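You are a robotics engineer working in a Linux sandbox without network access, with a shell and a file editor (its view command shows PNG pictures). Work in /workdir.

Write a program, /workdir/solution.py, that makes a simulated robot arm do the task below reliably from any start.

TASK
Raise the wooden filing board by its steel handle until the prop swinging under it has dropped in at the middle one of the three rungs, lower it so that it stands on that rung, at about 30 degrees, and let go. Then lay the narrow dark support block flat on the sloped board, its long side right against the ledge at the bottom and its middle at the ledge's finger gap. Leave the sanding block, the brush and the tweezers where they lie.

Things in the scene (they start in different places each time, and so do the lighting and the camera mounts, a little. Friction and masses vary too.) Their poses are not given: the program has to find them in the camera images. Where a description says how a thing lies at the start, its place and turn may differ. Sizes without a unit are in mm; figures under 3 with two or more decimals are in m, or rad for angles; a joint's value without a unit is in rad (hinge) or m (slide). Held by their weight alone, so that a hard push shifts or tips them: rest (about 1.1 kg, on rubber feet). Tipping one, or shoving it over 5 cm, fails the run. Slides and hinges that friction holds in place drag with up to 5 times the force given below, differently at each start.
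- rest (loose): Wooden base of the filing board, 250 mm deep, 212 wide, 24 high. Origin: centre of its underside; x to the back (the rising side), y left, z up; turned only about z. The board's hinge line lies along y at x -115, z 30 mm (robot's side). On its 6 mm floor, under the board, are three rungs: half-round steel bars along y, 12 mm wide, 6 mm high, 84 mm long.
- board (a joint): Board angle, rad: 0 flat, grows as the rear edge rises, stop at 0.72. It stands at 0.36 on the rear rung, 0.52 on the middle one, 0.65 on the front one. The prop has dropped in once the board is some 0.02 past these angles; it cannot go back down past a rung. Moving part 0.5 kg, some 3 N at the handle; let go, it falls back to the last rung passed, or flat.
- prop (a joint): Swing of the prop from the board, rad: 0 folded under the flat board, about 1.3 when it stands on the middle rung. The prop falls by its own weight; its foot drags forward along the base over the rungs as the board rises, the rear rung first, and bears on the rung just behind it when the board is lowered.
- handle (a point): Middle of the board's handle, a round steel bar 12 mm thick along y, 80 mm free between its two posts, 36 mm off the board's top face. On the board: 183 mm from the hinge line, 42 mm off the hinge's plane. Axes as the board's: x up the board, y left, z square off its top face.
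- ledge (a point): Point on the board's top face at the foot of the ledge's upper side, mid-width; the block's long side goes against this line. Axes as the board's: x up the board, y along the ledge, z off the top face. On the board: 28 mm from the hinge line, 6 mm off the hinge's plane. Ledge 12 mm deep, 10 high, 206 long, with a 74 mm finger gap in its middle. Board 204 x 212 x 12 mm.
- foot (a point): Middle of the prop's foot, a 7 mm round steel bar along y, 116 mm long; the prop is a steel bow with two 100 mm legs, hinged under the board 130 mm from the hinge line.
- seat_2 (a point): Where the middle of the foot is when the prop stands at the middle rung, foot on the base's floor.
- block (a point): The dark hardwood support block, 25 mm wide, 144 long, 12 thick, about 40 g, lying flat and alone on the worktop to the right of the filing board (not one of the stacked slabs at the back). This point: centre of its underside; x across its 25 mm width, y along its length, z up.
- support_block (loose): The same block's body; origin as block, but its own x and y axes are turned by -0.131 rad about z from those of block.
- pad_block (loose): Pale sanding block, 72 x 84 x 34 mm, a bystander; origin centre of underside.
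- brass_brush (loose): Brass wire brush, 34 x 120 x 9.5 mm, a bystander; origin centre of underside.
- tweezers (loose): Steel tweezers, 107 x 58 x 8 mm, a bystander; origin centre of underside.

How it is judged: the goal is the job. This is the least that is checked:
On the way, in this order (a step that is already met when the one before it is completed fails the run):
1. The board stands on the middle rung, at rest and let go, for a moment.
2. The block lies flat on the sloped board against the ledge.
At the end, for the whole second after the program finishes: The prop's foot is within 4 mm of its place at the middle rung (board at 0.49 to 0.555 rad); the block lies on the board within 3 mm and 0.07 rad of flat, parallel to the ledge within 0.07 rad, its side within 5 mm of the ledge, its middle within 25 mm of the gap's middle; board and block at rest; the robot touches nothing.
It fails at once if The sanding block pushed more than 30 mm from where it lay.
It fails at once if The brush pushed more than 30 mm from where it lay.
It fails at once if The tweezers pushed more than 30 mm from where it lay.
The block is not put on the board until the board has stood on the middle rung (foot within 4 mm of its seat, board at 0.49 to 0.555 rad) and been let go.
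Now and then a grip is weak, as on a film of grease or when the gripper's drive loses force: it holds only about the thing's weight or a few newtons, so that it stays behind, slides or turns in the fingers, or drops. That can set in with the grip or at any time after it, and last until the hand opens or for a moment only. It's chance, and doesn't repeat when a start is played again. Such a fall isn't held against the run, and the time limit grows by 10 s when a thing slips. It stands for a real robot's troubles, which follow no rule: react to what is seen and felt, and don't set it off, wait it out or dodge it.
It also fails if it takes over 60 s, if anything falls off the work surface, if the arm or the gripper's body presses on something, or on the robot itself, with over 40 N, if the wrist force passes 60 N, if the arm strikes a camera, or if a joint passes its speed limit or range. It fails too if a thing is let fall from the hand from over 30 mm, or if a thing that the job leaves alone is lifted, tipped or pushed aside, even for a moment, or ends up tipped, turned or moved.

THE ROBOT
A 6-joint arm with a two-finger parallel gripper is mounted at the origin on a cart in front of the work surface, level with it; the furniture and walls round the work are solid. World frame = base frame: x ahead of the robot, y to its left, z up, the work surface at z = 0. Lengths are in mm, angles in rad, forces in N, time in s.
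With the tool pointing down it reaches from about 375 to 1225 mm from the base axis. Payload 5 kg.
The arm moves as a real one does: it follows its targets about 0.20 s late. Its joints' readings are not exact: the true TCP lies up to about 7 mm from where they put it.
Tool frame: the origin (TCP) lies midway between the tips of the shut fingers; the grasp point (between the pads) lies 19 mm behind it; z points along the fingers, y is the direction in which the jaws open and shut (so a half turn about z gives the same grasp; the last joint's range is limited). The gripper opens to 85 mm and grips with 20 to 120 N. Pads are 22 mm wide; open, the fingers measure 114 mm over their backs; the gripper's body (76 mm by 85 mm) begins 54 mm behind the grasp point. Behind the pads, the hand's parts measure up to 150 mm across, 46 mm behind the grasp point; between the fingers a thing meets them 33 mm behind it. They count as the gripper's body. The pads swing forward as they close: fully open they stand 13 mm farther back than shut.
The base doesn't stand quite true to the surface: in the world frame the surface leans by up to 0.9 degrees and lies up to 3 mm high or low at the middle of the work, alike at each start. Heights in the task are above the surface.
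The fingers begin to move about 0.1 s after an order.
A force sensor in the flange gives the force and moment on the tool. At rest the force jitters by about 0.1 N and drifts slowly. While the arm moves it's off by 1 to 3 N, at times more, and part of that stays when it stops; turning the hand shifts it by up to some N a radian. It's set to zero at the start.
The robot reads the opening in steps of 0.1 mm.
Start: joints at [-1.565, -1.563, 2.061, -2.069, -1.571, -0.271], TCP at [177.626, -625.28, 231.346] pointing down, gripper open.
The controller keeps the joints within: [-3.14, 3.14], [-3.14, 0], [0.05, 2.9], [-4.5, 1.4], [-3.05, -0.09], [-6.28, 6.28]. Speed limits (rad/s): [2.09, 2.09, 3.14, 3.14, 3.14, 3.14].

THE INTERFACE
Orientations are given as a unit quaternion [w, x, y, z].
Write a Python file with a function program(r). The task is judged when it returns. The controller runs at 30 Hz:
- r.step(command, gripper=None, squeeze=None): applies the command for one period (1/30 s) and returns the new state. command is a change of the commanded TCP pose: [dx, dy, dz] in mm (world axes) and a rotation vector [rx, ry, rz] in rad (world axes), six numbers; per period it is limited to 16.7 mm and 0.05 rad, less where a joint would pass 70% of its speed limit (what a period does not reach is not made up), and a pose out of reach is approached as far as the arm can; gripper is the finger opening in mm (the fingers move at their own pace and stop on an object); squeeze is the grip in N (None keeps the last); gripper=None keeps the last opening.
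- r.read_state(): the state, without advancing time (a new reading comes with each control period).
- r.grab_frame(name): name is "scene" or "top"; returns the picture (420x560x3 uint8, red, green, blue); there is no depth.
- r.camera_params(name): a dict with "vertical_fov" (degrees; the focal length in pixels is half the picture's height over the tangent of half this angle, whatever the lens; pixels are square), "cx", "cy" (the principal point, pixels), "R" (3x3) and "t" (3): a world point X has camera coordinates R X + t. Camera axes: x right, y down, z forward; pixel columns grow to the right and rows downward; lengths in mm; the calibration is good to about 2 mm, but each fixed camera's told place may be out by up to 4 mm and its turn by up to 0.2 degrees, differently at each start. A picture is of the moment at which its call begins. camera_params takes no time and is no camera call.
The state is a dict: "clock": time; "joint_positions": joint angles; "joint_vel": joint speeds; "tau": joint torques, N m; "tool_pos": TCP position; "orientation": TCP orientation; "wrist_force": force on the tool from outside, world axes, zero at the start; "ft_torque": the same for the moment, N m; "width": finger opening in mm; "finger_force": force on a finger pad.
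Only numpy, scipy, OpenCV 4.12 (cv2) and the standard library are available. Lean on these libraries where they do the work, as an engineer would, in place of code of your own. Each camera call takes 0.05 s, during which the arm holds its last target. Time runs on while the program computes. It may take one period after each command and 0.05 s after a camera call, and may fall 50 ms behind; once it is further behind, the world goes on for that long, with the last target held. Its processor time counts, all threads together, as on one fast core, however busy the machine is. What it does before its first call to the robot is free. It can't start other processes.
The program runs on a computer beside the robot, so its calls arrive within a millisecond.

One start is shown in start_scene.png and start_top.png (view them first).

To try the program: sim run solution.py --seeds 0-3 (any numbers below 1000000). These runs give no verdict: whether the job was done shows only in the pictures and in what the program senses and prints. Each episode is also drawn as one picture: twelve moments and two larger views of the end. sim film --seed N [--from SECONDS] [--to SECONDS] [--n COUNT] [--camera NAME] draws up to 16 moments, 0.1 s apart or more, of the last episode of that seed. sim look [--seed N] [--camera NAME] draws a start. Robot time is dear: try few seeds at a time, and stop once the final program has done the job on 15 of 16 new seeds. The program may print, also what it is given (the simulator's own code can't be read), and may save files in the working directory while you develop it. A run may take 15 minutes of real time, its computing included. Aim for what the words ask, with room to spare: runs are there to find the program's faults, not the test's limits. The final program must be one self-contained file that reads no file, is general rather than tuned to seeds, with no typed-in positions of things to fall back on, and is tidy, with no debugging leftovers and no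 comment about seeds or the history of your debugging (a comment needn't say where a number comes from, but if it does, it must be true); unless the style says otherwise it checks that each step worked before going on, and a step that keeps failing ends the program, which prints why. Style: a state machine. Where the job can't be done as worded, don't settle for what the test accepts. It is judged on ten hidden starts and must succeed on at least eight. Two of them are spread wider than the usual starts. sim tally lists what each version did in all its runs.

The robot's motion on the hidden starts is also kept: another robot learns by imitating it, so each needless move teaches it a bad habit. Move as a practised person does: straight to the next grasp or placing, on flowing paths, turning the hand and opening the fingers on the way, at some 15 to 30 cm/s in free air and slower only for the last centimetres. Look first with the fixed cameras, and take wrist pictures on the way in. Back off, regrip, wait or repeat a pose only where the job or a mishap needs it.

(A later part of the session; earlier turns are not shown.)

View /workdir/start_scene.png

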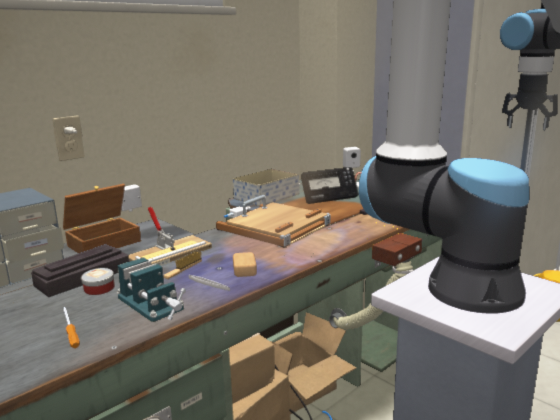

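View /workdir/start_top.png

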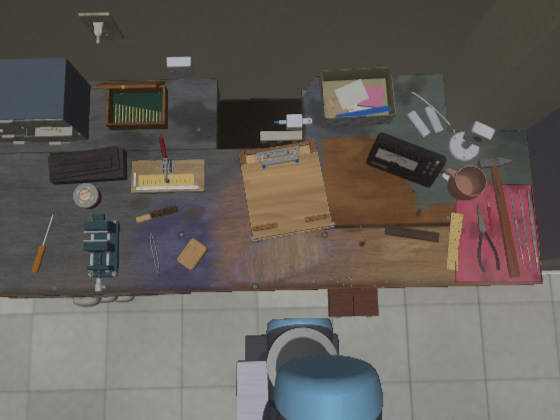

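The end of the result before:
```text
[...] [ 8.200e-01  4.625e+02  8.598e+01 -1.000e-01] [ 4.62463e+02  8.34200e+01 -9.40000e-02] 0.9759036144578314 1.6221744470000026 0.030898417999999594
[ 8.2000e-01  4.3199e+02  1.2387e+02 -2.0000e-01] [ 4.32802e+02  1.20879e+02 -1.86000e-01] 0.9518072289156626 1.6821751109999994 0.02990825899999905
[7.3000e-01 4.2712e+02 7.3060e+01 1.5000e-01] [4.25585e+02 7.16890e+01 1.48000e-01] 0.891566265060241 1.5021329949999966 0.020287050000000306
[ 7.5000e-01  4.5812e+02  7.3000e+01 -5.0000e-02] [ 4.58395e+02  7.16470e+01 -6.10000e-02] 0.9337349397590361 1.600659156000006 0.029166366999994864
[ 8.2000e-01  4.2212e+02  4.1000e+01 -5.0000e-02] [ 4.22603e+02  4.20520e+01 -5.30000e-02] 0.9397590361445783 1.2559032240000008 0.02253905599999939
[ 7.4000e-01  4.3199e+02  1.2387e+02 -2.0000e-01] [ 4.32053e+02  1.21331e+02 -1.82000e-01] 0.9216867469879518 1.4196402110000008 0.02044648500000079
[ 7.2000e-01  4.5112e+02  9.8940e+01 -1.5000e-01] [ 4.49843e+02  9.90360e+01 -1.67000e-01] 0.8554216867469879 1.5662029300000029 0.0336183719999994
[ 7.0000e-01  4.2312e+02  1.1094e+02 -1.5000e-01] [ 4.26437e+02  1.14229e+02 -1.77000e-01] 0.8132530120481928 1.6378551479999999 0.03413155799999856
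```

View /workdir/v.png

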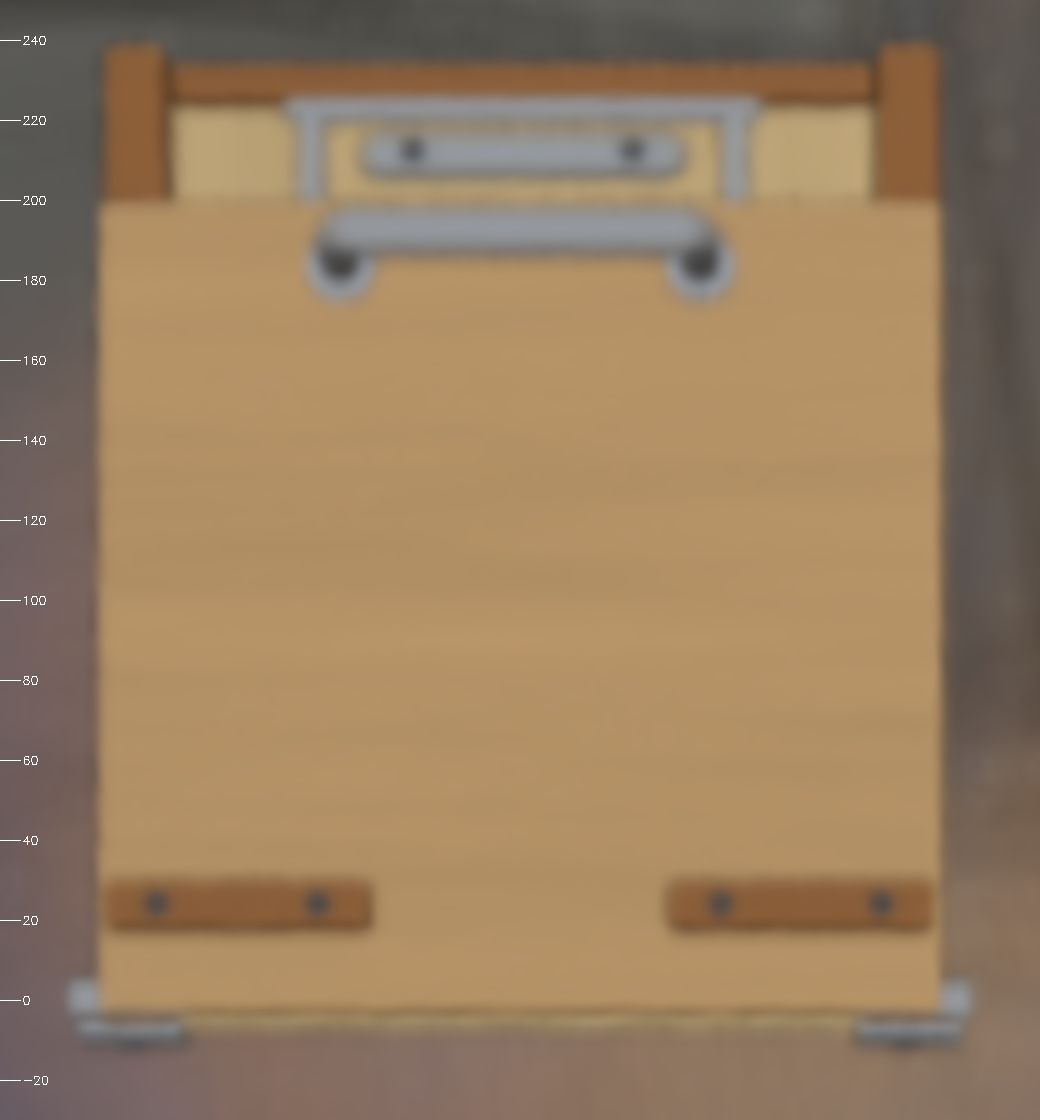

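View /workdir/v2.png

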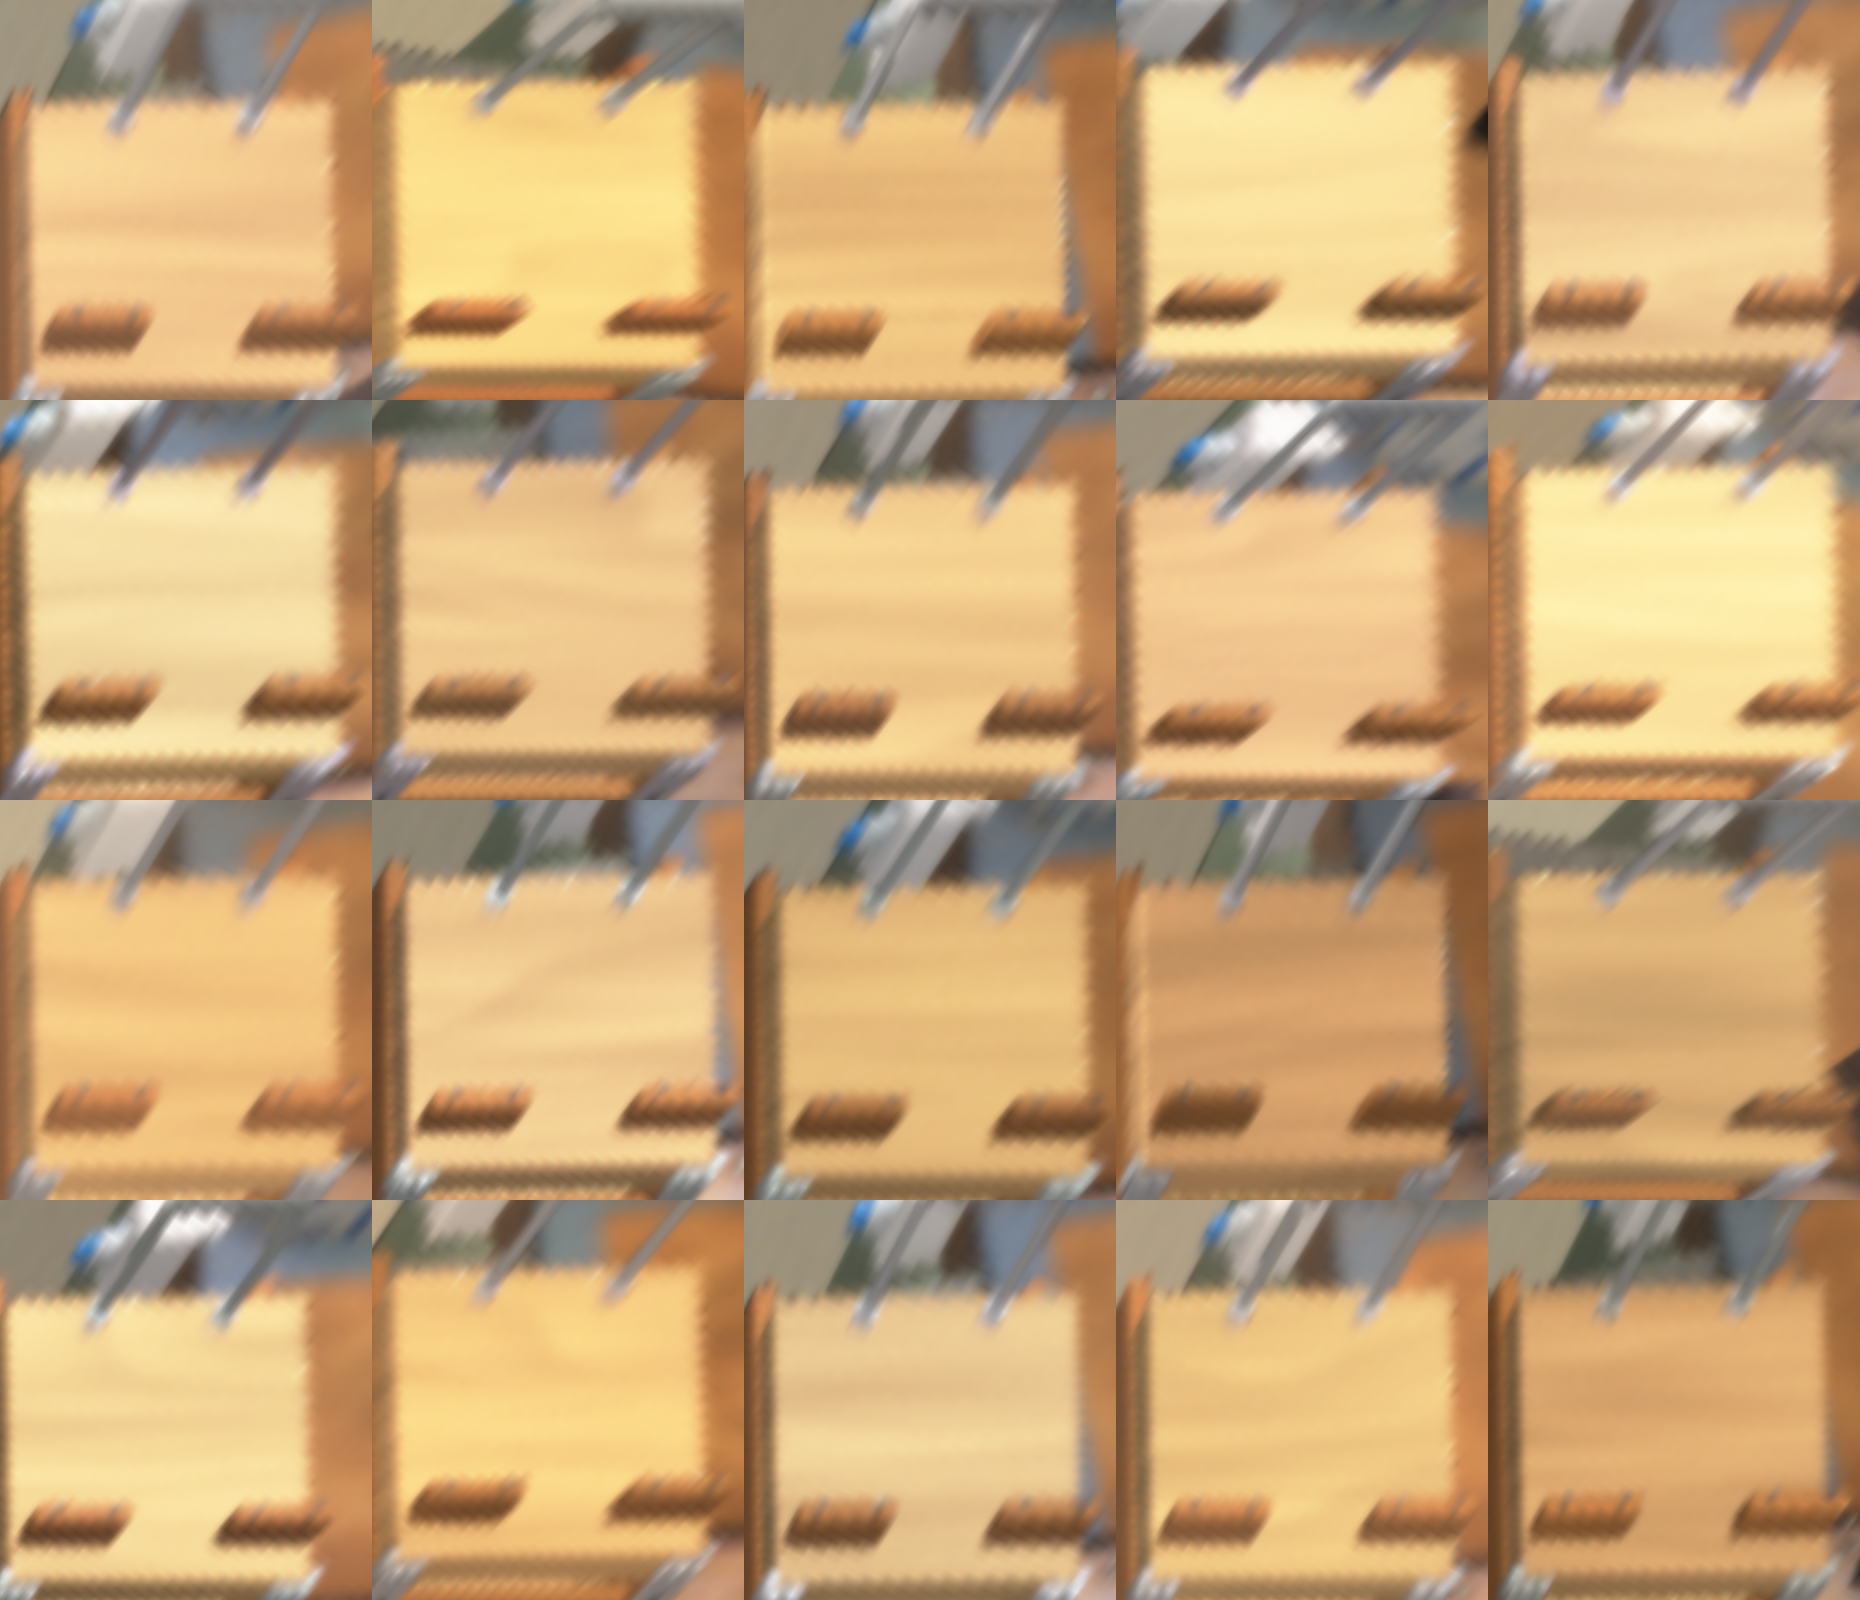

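```bash
cd /workdir; cat > e1.py <<'E'
import numpy as np, pickle, cv2
from scipy.spatial.transform import Rotation as Ro
def program(r):
    s=r.read_state(); L=[]
    c={'p':s['tool_pos'].copy(),'R':Ro.from_quat(s['orientation'],scalar_first=True)}
    def step(p,R,g=None,tag=''):
        s=r.step(np.r_[p-c['p'],(R*c['R'].inv()).as_rotvec()],gripper=g)
        c['p']=np.array(p,float);c['R']=R;L.append(dict(s,cp=c['p'],cR=R.as_rotvec(),tag=tag,g=g));return s
    def mv(p,R,T,g=None,tag='',lin=False,stop=None):
        p0,R0=c['p'],c['R'];w=(R*R0.inv()).as_rotvec();n=int(T*30)
        for i in range(1,n+1):
            u=i/n
            if not lin:u=u*u*(3-2*u)
            s=step(p0+u*(np.array(p)-p0),Ro.from_rotvec(u*w)*R0,g,tag)
            if stop and stop(s):return
    def hold(T,g=None,tag=''):
        for i in range(int(T*30)):s=step(c['p'],c['R'],g,tag)
        return s
    D=Ro.from_matrix([[0,-1,0],[-1,0,0],[0,0,-1]])
    mv([450,-130,200],D,2.5,tag='go');hold(.6,tag='go')
    mv([450,-130,25],D,1.2,g=45,tag='down');s=hold(.6,tag='down')
    f0=s['wrist_force']
    mv([450,-130,-20],D,3,tag='touch',lin=True,stop=lambda s:s['wrist_force'][2]-f0[2]>3);hold(.5,tag='held')
    mv([450,-130,100],D,.8,tag='up')
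    T=Ro.from_rotvec([0,-.52,0])*D
    mv([520,37,100],T,1.2,tag='tilt');mv([500,37,62],T,.6,g=25,tag='tilt');hold(.5,tag='tilt')
    mv([425,37,62],T,3,tag='in',lin=True);hold(.5,tag='in')
    cv2.imwrite('v.png',np.hstack([r.grab_frame('scene'),r.grab_frame('top')])[...,::-1])
    pickle.dump(L,open('L.pkl','wb'))
E
sim run e1.py --seeds 6; python3 - <<'E'
import pickle,numpy as np
np.set_printoptions(precision=2,suppress=True,linewidth=200)
L=pickle.load(open('L.pkl','rb'))
for i,s in enumerate(L):
    if s['tag'] in('held',) or i%4==0 or (s['tag']=='touch' and L[i+6]['tag']!='touch'):print('%.2f'%s['clock'],s['tag'],s['cp'],s['tool_pos']-s['cp'],s['wrist_force'],'%.1f'%s['width'],*((s['joint_positions'],s['tau']) if s['tag']=='in' else ()))
E
```

View /workdir/v.png

```text
seed 6: stopped at 7.17 s: the force at the wrist passed 60 N (7.17 s)
  peaks (forces smoothed over 0.04 s; joint_speed as a share of its limit): {'wrist_N': 66.77, 'joint_speed': 0.3}
seed 6 drawn, picture: /workdir/pics/film_21_6.png
1 run
Traceback (most recent call last):
  File "<stdin>", line 3, in <module>
FileNotFoundError: [Errno 2] No such file or directory: 'L.pkl'
```

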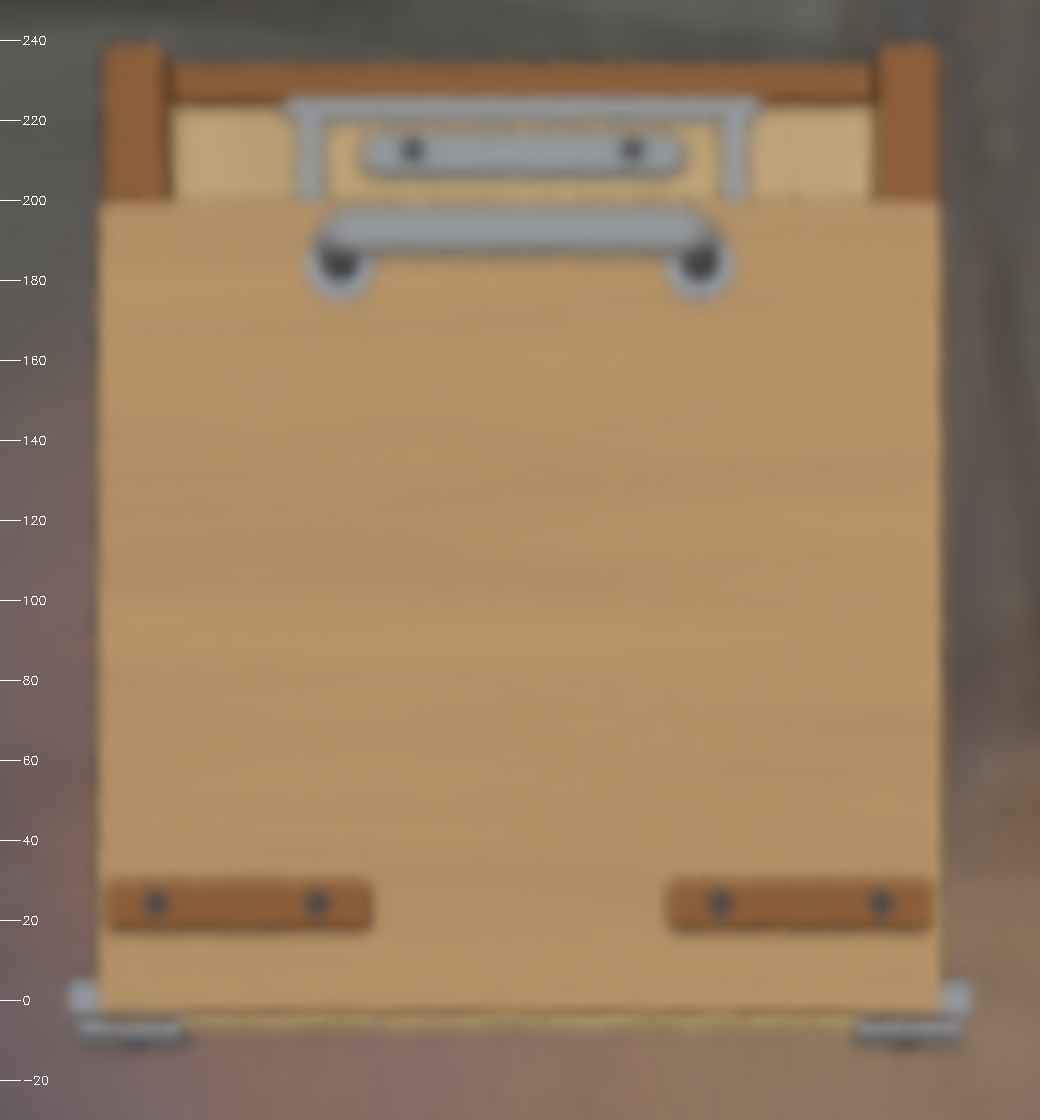

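```bash
cd /workdir; python3 - <<'E'
s=open('e1.py').read()
s=s.replace("L.append(dict(s,cp=c['p'],cR=R.as_rotvec(),tag=tag,g=g));","pickle.dump(dict(s,cp=c['p'],cR=R.as_rotvec(),tag=tag,g=g),F);F.flush();")
s=s.replace("L=[]","F=open('L.pkl','wb')").replace("    pickle.dump(L,open('L.pkl','wb'))\n","")
s=s.replace("mv([450,-130,25]","mv([450,-130,10]").replace("mv([450,-130,-20],D,3,","mv([450,-130,-20],D,5,").replace(">3);hold(.5,tag='held')",">2);step(r.read_state()['tool_pos']+[0,0,.5],D,tag='held');hold(.7,tag='held')")
open('e1.py','w').write(s)
E
cat > ld.py <<'E'
import pickle,numpy as np
np.set_printoptions(precision=2,suppress=True,linewidth=200)
def load(f):
    L=[];F=open(f,'rb')
    while 1:
        try:L.append(pickle.load(F))
        except Exception:return L
E
sim run e1.py --seeds 6; python3 - <<'E'
from ld import *
L=load('L.pkl')
for i,s in enumerate(L):
    if s['tag'] in('held',) or i%4==0 or (s['tag']=='touch' and L[min(i+6,len(L)-1)]['tag']!='touch'):print('%.2f'%s['clock'],s['tag'],s['cp'],s['tool_pos']-s['cp'],s['wrist_force'],'%.1f'%s['width'],*((s['joint_positions'],s['tau']) if s['tag']=='in' else ()))
E
```

View /workdir/v.png

```text
seed 6: ran (16.3 s)
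  peaks (forces smoothed over 0.04 s; joint_speed as a share of its limit): {'wrist_N': 25.7, 'joint_speed': 0.32}
seed 6 drawn, picture: /workdir/pics/film_22_6.png
1 run
0.03 go [ 177.77 -625.02  231.33] [-0.14 -0.26  0.01] [-0.04  0.06 -0.02] 85.4
0.17 go [ 181.09 -618.97  230.95] [-3.2  -5.86  0.38] [-0.5  -0.33  0.52] 85.4
0.30 go [ 188.45 -605.6   230.1 ] [ -8.19 -14.92   0.94] [-0.67 -1.37  0.35] 85.4
0.43 go [ 199.34 -585.8   228.85] [-13.16 -23.98   1.46] [-0.2  -0.24  0.55] 85.4
0.57 go [ 213.26 -560.48  227.25] [-17.55 -32.22   2.11] [-0.1  -1.02  0.91] 85.4
0.70 go [ 229.73 -530.53  225.35] [-21.24 -39.22   2.62] [-0.4  -0.78  0.78] 85.4
0.83 go [ 248.24 -496.87  223.22] [-24.22 -44.97   3.05] [ 0.41 -0.32  1.67] 85.4
0.97 go [ 268.3  -460.4   220.91] [-26.49 -49.43   3.38] [-1.52  0.71 -0.48] 85.4
1.10 go [ 289.42 -422.    218.48] [-28.06 -52.69   3.63] [-0.73 -0.47 -0.09] 85.4
1.23 go [ 311.09 -382.59  215.99] [-28.95 -54.66   3.75] [ 2.9  -0.87 -0.08] 85.4
1.37 go [ 332.82 -343.07  213.49] [-29.19 -55.38   3.76] [ 0.46 -1.37 -0.53] 85.4
1.50 go [ 354.12 -304.34  211.03] [-28.79 -54.83   3.66] [-2.88 -1.88  0.3 ] 85.4
1.63 go [ 374.49 -267.3   208.69] [-27.76 -53.03   3.48] [-1.35 -0.7  -0.96] 85.4
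1.77 go [ 393.44 -232.85  206.51] [-26.11 -49.97   3.25] [-0.33  0.15 -0.36] 85.4
1.90 go [ 410.46 -201.89  204.55] [-23.86 -45.6    2.91] [-0.63  0.52 -0.43] 85.4
2.03 go [ 425.07 -175.33  202.87] [-20.95 -39.97   2.54] [ 0.12 -0.18 -0.66] 85.4
2.17 go [ 436.76 -154.07  201.52] [-17.37 -33.02   2.07] [ 1.05 -0.45 -0.58] 85.4
2.30 go [ 445.05 -139.    200.57] [-13.09 -24.78   1.57] [0.22 1.26 0.35] 85.4
2.43 go [ 449.43 -131.04  200.07] [ -8.1  -15.26   0.96] [ 0.26 -0.5  -0.42] 85.4
2.57 go [ 450. -130.  200.] [-2.95 -5.56  0.38] [ 1.59 -0.04  0.78] 85.4
2.70 go [ 450. -130.  200.] [-0.76 -1.4   0.09] [0.57 0.56 0.68] 85.4
2.83 go [ 450. -130.  200.] [-0.18 -0.32  0.02] [ 0.38 -0.95  0.42] 85.4
2.97 go [ 450. -130.  200.] [-0.04 -0.07 -0.  ] [ 0.58 -0.96  0.17] 85.4
3.10 go [ 450. -130.  200.] [-0.   -0.01  0.  ] [ 0.67 -0.55  0.26] 85.4
3.23 down [ 450.   -130.    193.48] [ 0.04 -0.03  6.29] [ 0.97 -0.54  0.78] 82.0
3.37 down [ 450.   -130.    176.02] [ 0.19 -0.13 19.08] [ 0.16 -0.26  1.54] 63.9
3.50 down [ 450.   -130.    150.74] [ 0.3  -0.21 30.75] [ 1.15 -0.31  1.03] 45.5
3.63 down [ 450.   -130.    120.77] [ 0.49 -0.35 38.79] [-0.59 -1.1   1.19] 45.0
3.77 down [ 450.   -130.     89.23] [ 0.63 -0.47 42.59] [-0.4  -1.05  1.22] 45.0
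3.90 down [ 450.   -130.     59.26] [ 0.7  -0.52 42.07] [0.43 0.58 0.18] 45.0
4.03 down [ 450.   -130.     33.98] [ 0.64 -0.49 37.25] [ 0.18 -1.4  -0.32] 45.0
4.17 down [ 450.   -130.     16.52] [ 0.44 -0.34 28.1 ] [ 0.28 -0.26 -1.01] 45.0
4.30 down [ 450. -130.   10.] [ 0.15 -0.14 14.63] [-0.1   0.25  0.27] 45.0
4.43 down [ 450. -130.   10.] [-0.09  0.03  4.07] [ 0.37 -0.25  0.1 ] 45.0
4.57 down [ 450. -130.   10.] [-0.07  0.04  0.95] [ 0.53 -0.96  0.31] 45.0
4.70 down [ 450. -130.   10.] [-0.03  0.02  0.21] [-0.15 -1.01  0.31] 45.0
4.83 down [ 450. -130.   10.] [-0.01  0.01  0.04] [-0.14 -1.08 -0.03] 45.0
4.97 touch [ 450.  -130.     9.6] [ 0.   -0.    0.41] [-0.09 -0.89  0.4 ] 45.0
5.10 touch [ 450.  -130.     8.8] [ 0.01 -0.    0.93] [-0.04 -1.    0.19] 45.0
5.23 touch [ 450. -130.    8.] [ 0.01 -0.    1.07] [-0.32 -0.96 -0.28] 45.0
5.37 touch [ 450.  -130.     7.2] [ 0.01 -0.    1.11] [-0.4  -0.84  0.59] 45.0
5.50 touch [ 450.  -130.     6.4] [ 0.   -0.    1.12] [-0.15 -0.51  1.08] 45.0
5.63 touch [ 450.  -130.     5.6] [ 0.01 -0.    1.12] [ 0.57 -0.52  0.87] 45.0
5.77 touch [ 450.  -130.     4.8] [0.   0.   1.12] [-0.27 -0.44  1.14] 45.0
5.90 touch [ 450. -130.    4.] [0.   0.   1.12] [ 0.35 -0.35  0.19] 45.0
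6.03 touch [ 450.  -130.     3.2] [ 0.01 -0.    1.12] [0.12 0.33 0.2 ] 45.0
6.17 touch [ 450.  -130.     2.4] [-0.    0.    1.12] [ 0.51 -0.12  0.32] 45.0
6.30 touch [ 450.  -130.     1.6] [0.01 0.   1.12] [0.37 0.34 0.48] 45.0
6.43 touch [ 450.  -130.     0.8] [ 0.01 -0.    1.12] [-0.04 -0.11  0.46] 45.0
6.57 touch [ 450. -130.    0.] [0.01 0.   1.12] [-0.26 -0.46 -0.01] 45.0
6.70 touch [ 450.  -130.    -0.8] [0.   0.   1.12] [ 0.2  -0.32 -0.48] 45.0
6.83 touch [ 450.  -130.    -1.6] [-0.    0.01  1.12] [ 0.61  0.04 -0.37] 45.0
6.97 touch [ 450.  -130.    -2.4] [0.   0.01 1.12] [ 0.45 -0.09  0.33] 45.0
7.10 touch [ 450.  -130.    -3.2] [ 0.   -0.    1.12] [-0.4  -0.13  0.27] 45.0
7.23 touch [ 450. -130.   -4.] [-0.    0.    1.12] [-0.11 -0.59  0.49] 45.0
7.37 touch [ 450.  -130.    -4.8] [0.   0.   1.12] [-0.05 -0.45  1.02] 45.0
7.40 touch [ 450. -130.   -5.] [0.   0.   1.12] [ 0.35 -0.42  1.07] 45.0
7.43 touch [ 450.  -130.    -5.2] [-0.    0.01  1.12] [ 0.52 -0.06  0.83] 45.0
7.47 touch [ 450.  -130.    -5.4] [0.   0.   1.12] [ 0.37 -0.83  0.88] 45.0
7.50 touch [ 450.  -130.    -5.6] [0.   0.   1.12] [-0.03 -0.77  0.38] 45.0
7.53 touch [ 450.  -130.    -5.8] [-0.    0.01  1.12] [ 0.42 -0.89  0.51] 45.0
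7.57 touch [ 450. -130.   -6.] [ 0.01 -0.01  1.13] [-1.39  0.05  7.18] 45.0
7.60 held [ 450.01 -130.01   -4.37] [ 0.06 -0.05 -0.62] [-5.4   3.74 19.69] 45.0
7.63 held [ 450.01 -130.01   -4.37] [ 0.1  -0.09 -0.71] [-8.23  6.58 29.44] 45.0
7.67 held [ 450.01 -130.01   -4.37] [ 0.11 -0.09 -0.68] [-7.38  6.   25.46] 45.0
7.70 held [ 450.01 -130.01   -4.37] [ 0.07 -0.05 -0.57] [-4.54  3.84 15.61] 45.0
7.73 held [ 450.01 -130.01   -4.37] [ 0.03 -0.   -0.47] [-1.39  1.12  6.05] 45.0
7.77 held [ 450.01 -130.01   -4.37] [-0.    0.02 -0.38] [ 0.57 -0.32  1.34] 45.0
7.80 held [ 450.01 -130.01   -4.37] [ 0.02  0.   -0.28] [ 0.31 -0.43  0.94] 45.0
7.83 held [ 450.01 -130.01   -4.37] [ 0.03 -0.01 -0.2 ] [ 0.76 -0.11  0.63] 45.0
7.87 held [ 450.01 -130.01   -4.37] [ 0.02 -0.   -0.15] [ 0.55 -0.19  1.13] 45.0
7.90 held [ 450.01 -130.01   -4.37] [ 0.01  0.   -0.11] [ 0.47 -0.39  0.85] 45.0
7.93 held [ 450.01 -130.01   -4.37] [ 0.01  0.   -0.08] [ 0.58 -0.46  0.86] 45.0
7.97 held [ 450.01 -130.01   -4.37] [ 0.    0.   -0.05] [ 0.77 -0.1   0.75] 45.0
8.00 held [ 450.01 -130.01   -4.37] [ 0.    0.   -0.04] [ 0.62 -0.46  0.74] 45.0
8.03 held [ 450.01 -130.01   -4.37] [ 0.    0.   -0.02] [ 0.41 -0.25  0.48] 45.0
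8.07 held [ 450.01 -130.01   -4.37] [ 0.    0.   -0.02] [ 0.34 -0.34  0.48] 45.0
8.10 held [ 450.01 -130.01   -4.37] [-0.    0.01 -0.01] [ 0.31 -0.24  0.84] 45.0
8.13 held [ 450.01 -130.01   -4.37] [ 0.    0.   -0.01] [ 0.39 -0.28  0.76] 45.0
8.17 held [ 450.01 -130.01   -4.37] [-0.    0.   -0.01] [ 0.44 -0.06  0.81] 45.0
8.20 held [ 450.01 -130.01   -4.37] [-0.    0.   -0.01] [ 0.47 -0.54  0.62] 45.0
8.23 held [ 450.01 -130.01   -4.37] [ 0.  0. -0.] [ 0.37 -0.43  0.76] 45.0
8.27 held [ 450.01 -130.01   -4.37] [ 0.  0. -0.] [ 0.43 -0.42  1.  ] 45.0
8.30 held [ 450.01 -130.01   -4.37] [-0.    0.01 -0.  ] [ 0.35 -0.18  0.67] 45.0
8.43 up [ 450.01 -130.01    3.36] [-0.06  0.04 -7.45] [0.6  0.17 0.31] 45.0
8.57 up [ 450.01 -130.01   22.69] [ -0.15   0.09 -21.28] [ 0.15  0.9  -0.19] 45.0
8.70 up [ 450.01 -130.     47.81] [ -0.03  -0.01 -31.43] [ 0.53 -0.51  1.07] 45.0
8.83 up [ 450.   -130.     72.94] [  0.25  -0.2  -34.47] [ 0.71 -0.51 -0.02] 45.0
8.97 up [ 450.   -130.     92.27] [  0.45  -0.33 -29.56] [1.49 0.33 0.28] 45.0
9.10 up [ 450. -130.  100.] [  0.48  -0.34 -16.51] [ 0.13 -0.57  0.24] 45.0
9.23 tilt [ 452.4  -124.27  100.  ] [-1.9  -5.77 -4.64] [ 0.31 -2.66  0.91] 45.0
9.37 tilt [ 458.83 -108.92  100.  ] [ -6.65 -16.83  -1.  ] [ 1.48 -2.   -0.14] 45.0
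9.50 tilt [468.15 -86.7  100.  ] [-10.94 -27.09  -0.27] [-0.14 -1.73 -0.45] 45.0
9.63 tilt [479.19 -60.36 100.  ] [-13.76 -34.34  -0.24] [ 0.89 -1.54  0.03] 45.0
9.77 tilt [490.81 -32.64 100.  ] [-14.98 -37.96  -0.43] [ 0.05 -1.87  0.72] 45.0
9.90 tilt [501.85  -6.3  100.  ] [-14.63 -37.75  -0.68] [0.17 1.75 1.31] 45.0
10.03 tilt [511.17  15.92 100.  ] [-12.8  -33.63  -0.74] [ 0.91 -0.18  1.04] 45.0
10.17 tilt [517.6   31.27 100.  ] [ -9.61 -25.53  -0.69] [1.15 0.04 1.63] 45.0
10.30 tilt [520.  37. 100.] [ -5.04 -13.43  -0.55] [ 0.82 -0.59  0.97] 45.0
10.43 tilt [517.48  37.    95.2 ] [ 0.91 -3.88  4.24] [ 0.18 -0.13  0.99] 41.4
10.57 tilt [511.66  37.    84.15] [ 6.07 -0.93 12.07] [ 0.81 -0.95  2.14] 25.2
10.70 tilt [505.19  37.    71.85] [ 8.45 -0.29 15.83] [ 0.98 -1.6   2.08] 24.9
10.83 tilt [500.69  37.    63.3 ] [ 7.13 -0.12 13.13] [ 0.83 -1.58  1.2 ] 24.9
10.97 tilt [500.  37.  62.] [ 2.83 -0.03  5.15] [-0.15 -1.06  0.64] 24.9
11.10 tilt [500.  37.  62.] [ 0.7  -0.01  1.29] [ 0.14 -0.74  1.26] 24.9
11.23 tilt [500.  37.  62.] [0.14 0.01 0.26] [ 1.17 -0.6   1.6 ] 24.9
11.37 tilt [500.  37.  62.] [0.03 0.   0.05] [ 1.02 -0.83  1.31] 24.9
11.50 in [497.5  37.   62. ] [ 2.43 -0.01  0.02] [ 1.07 -0.84  1.38] 24.9 [-0.4  -1.55  2.77 -3.28 -1.37  1.22] [ -0.71 -22.32 -18.72  -4.56   0.41  -0.1 ]
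11.63 in [494.17  37.    62.  ] [ 4.1  -0.01  0.01] [ 1.09 -1.28  1.17] 24.9 [-0.41 -1.56  2.78 -3.27 -1.37  1.21] [ -0.42 -21.18 -19.21  -4.57   0.4   -0.05]
11.77 in [490.83  37.    62.  ] [ 4.53 -0.    0.  ] [ 1.97 -0.15  1.82] 24.9 [-0.41 -1.56  2.78 -3.27 -1.37  1.21] [ -0.2  -20.01 -19.57  -4.58   0.38  -0.01]
11.90 in [487.5  37.   62. ] [ 4.63 -0.    0.  ] [-0.17 -0.51  1.51] 24.9 [-0.41 -1.57  2.79 -3.27 -1.37  1.21] [ -0.14 -19.23 -19.68  -4.57   0.38  -0.01]
12.03 in [484.17  37.    62.  ] [ 4.66 -0.    0.01] [0.11 0.19 1.3 ] 24.9 [-0.42 -1.58  2.79 -3.27 -1.37  1.2 ] [ -0.14 -18.57 -19.72  -4.57   0.39  -0.01]
12.17 in [480.83  37.    62.  ] [ 4.66 -0.    0.01] [ 0.7  -0.43  0.96] 24.9 [-0.42 -1.58  2.8  -3.27 -1.37  1.2 ] [ -0.14 -17.93 -19.75  -4.57   0.39  -0.  ]
12.30 in [477.5  37.   62. ] [ 4.66 -0.    0.01] [ 0.84 -0.97  1.71] 24.9 [-0.43 -1.59  2.81 -3.27 -1.36  1.19] [ -0.14 -17.29 -19.78  -4.58   0.4   -0.01]
12.43 in [474.17  37.    62.  ] [ 4.66 -0.   -0.  ] [ 0.95 -0.56  2.04] 24.9 [-0.43 -1.6   2.81 -3.27 -1.36  1.19] [ -0.15 -16.62 -19.81  -4.58   0.4   -0.01]
12.57 in [470.83  37.    62.  ] [ 4.66 -0.01  0.01] [ 1.36 -0.52  1.85] 24.9 [-0.44 -1.6   2.82 -3.26 -1.36  1.18] [ -0.14 -15.95 -19.87  -4.57   0.41  -0.01]
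12.70 in [467.5  37.   62. ] [ 4.67 -0.01  0.01] [ 0.2  -0.97  0.84] 24.9 [-0.44 -1.61  2.83 -3.26 -1.36  1.18] [ -0.16 -15.28 -19.92  -4.57   0.4   -0.01]
12.83 in [464.17  37.    62.  ] [ 4.66 -0.01  0.01] [ 0.36 -0.17  0.47] 24.9 [-0.45 -1.62  2.83 -3.26 -1.35  1.18] [ -0.17 -14.58 -19.98  -4.57   0.42  -0.  ]
12.97 in [460.83  37.    62.  ] [ 4.67 -0.01  0.01] [ 0.92 -0.3   0.93] 24.9 [-0.45 -1.63  2.84 -3.26 -1.35  1.17] [ -0.16 -13.89 -20.05  -4.56   0.42  -0.01]
13.10 in [457.5  37.   62. ] [ 4.67 -0.01  0.01] [ 0.73 -1.08  0.79] 24.9 [-0.46 -1.64  2.84 -3.25 -1.35  1.17] [ -0.17 -13.18 -20.14  -4.56   0.42  -0.01]
13.23 in [454.17  37.    62.  ] [ 4.67 -0.01  0.01] [ 1.88 -0.7   1.46] 24.9 [-0.46 -1.65  2.85 -3.25 -1.35  1.16] [ -0.17 -12.43 -20.23  -4.56   0.43  -0.01]
13.37 in [450.83  37.    62.  ] [ 4.66 -0.01  0.01] [ 0.56 -1.1   1.24] 24.9 [-0.47 -1.65  2.86 -3.25 -1.34  1.16] [ -0.18 -11.69 -20.33  -4.57   0.43  -0.01]
13.50 in [447.5  37.   62. ] [ 4.66 -0.01  0.01] [ 0.44 -0.39  0.54] 24.9 [-0.48 -1.66  2.86 -3.24 -1.34  1.15] [ -0.19 -10.93 -20.45  -4.56   0.44  -0.01]
13.63 in [444.17  37.    62.  ] [ 4.66 -0.01  0.01] [ 1.25 -0.75  1.27] 24.9 [-0.48 -1.67  2.87 -3.24 -1.34  1.14] [ -0.19 -10.15 -20.59  -4.56   0.44  -0.01]
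13.77 in [440.83  37.    62.  ] [ 4.66 -0.01  0.02] [ 0.97 -0.29  1.86] 24.9 [-0.49 -1.68  2.88 -3.23 -1.34  1.14] [ -0.2   -9.34 -20.73  -4.56   0.45  -0.  ]
13.90 in [437.5  37.   62. ] [ 4.66 -0.01  0.02] [ 0.73 -1.15  1.55] 24.9 [-0.49 -1.69  2.88 -3.23 -1.33  1.13] [ -0.21  -8.52 -20.91  -4.55   0.46  -0.01]
14.03 in [434.17  37.    62.  ] [ 4.66 -0.01  0.02] [ 0.74 -0.97  1.12] 24.9 [-0.5  -1.71  2.89 -3.22 -1.33  1.13] [ -0.22  -7.68 -21.09  -4.55   0.46  -0.  ]
14.17 in [430.83  37.    62.  ] [4.7  0.01 0.03] [ 0.67 -0.33  1.95] 24.9 [-0.51 -1.72  2.89 -3.21 -1.33  1.12] [  1.09  -6.96 -22.14  -4.41   0.38   0.13]
14.30 in [427.5  37.   62. ] [5.71 0.14 0.54] [ 0.59 -0.19  1.41] 24.9 [-0.51 -1.73  2.9  -3.2  -1.33  1.12] [  0.53  -6.02 -22.11  -4.49   0.42   0.06]
14.43 in [425.  37.  62.] [6.7  0.33 1.49] [0.89 0.44 1.03] 24.9 [-0.51 -1.74  2.9  -3.19 -1.33  1.12] [  0.02  -5.2  -22.21  -4.54   0.46   0.01]
14.57 in [425.  37.  62.] [5.65 0.54 2.35] [ 0.53 -0.37  1.55] 24.9 [-0.51 -1.75  2.9  -3.18 -1.33  1.11] [ -0.37  -1.44 -22.62  -4.84   0.48   0.02]
14.70 in [425.  37.  62.] [5.3  0.61 2.65] [ 0.53 -0.59  1.95] 24.9 [-0.51 -1.75  2.9  -3.17 -1.33  1.11] [ -0.21  -3.3  -22.64  -4.66   0.46   0.  ]
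14.83 in [425.  37.  62.] [5.2  0.62 2.71] [ 0.63 -0.88  1.58] 24.9 [-0.51 -1.76  2.9  -3.17 -1.33  1.11] [ -0.16  -3.96 -22.65  -4.61   0.48   0.  ]
```

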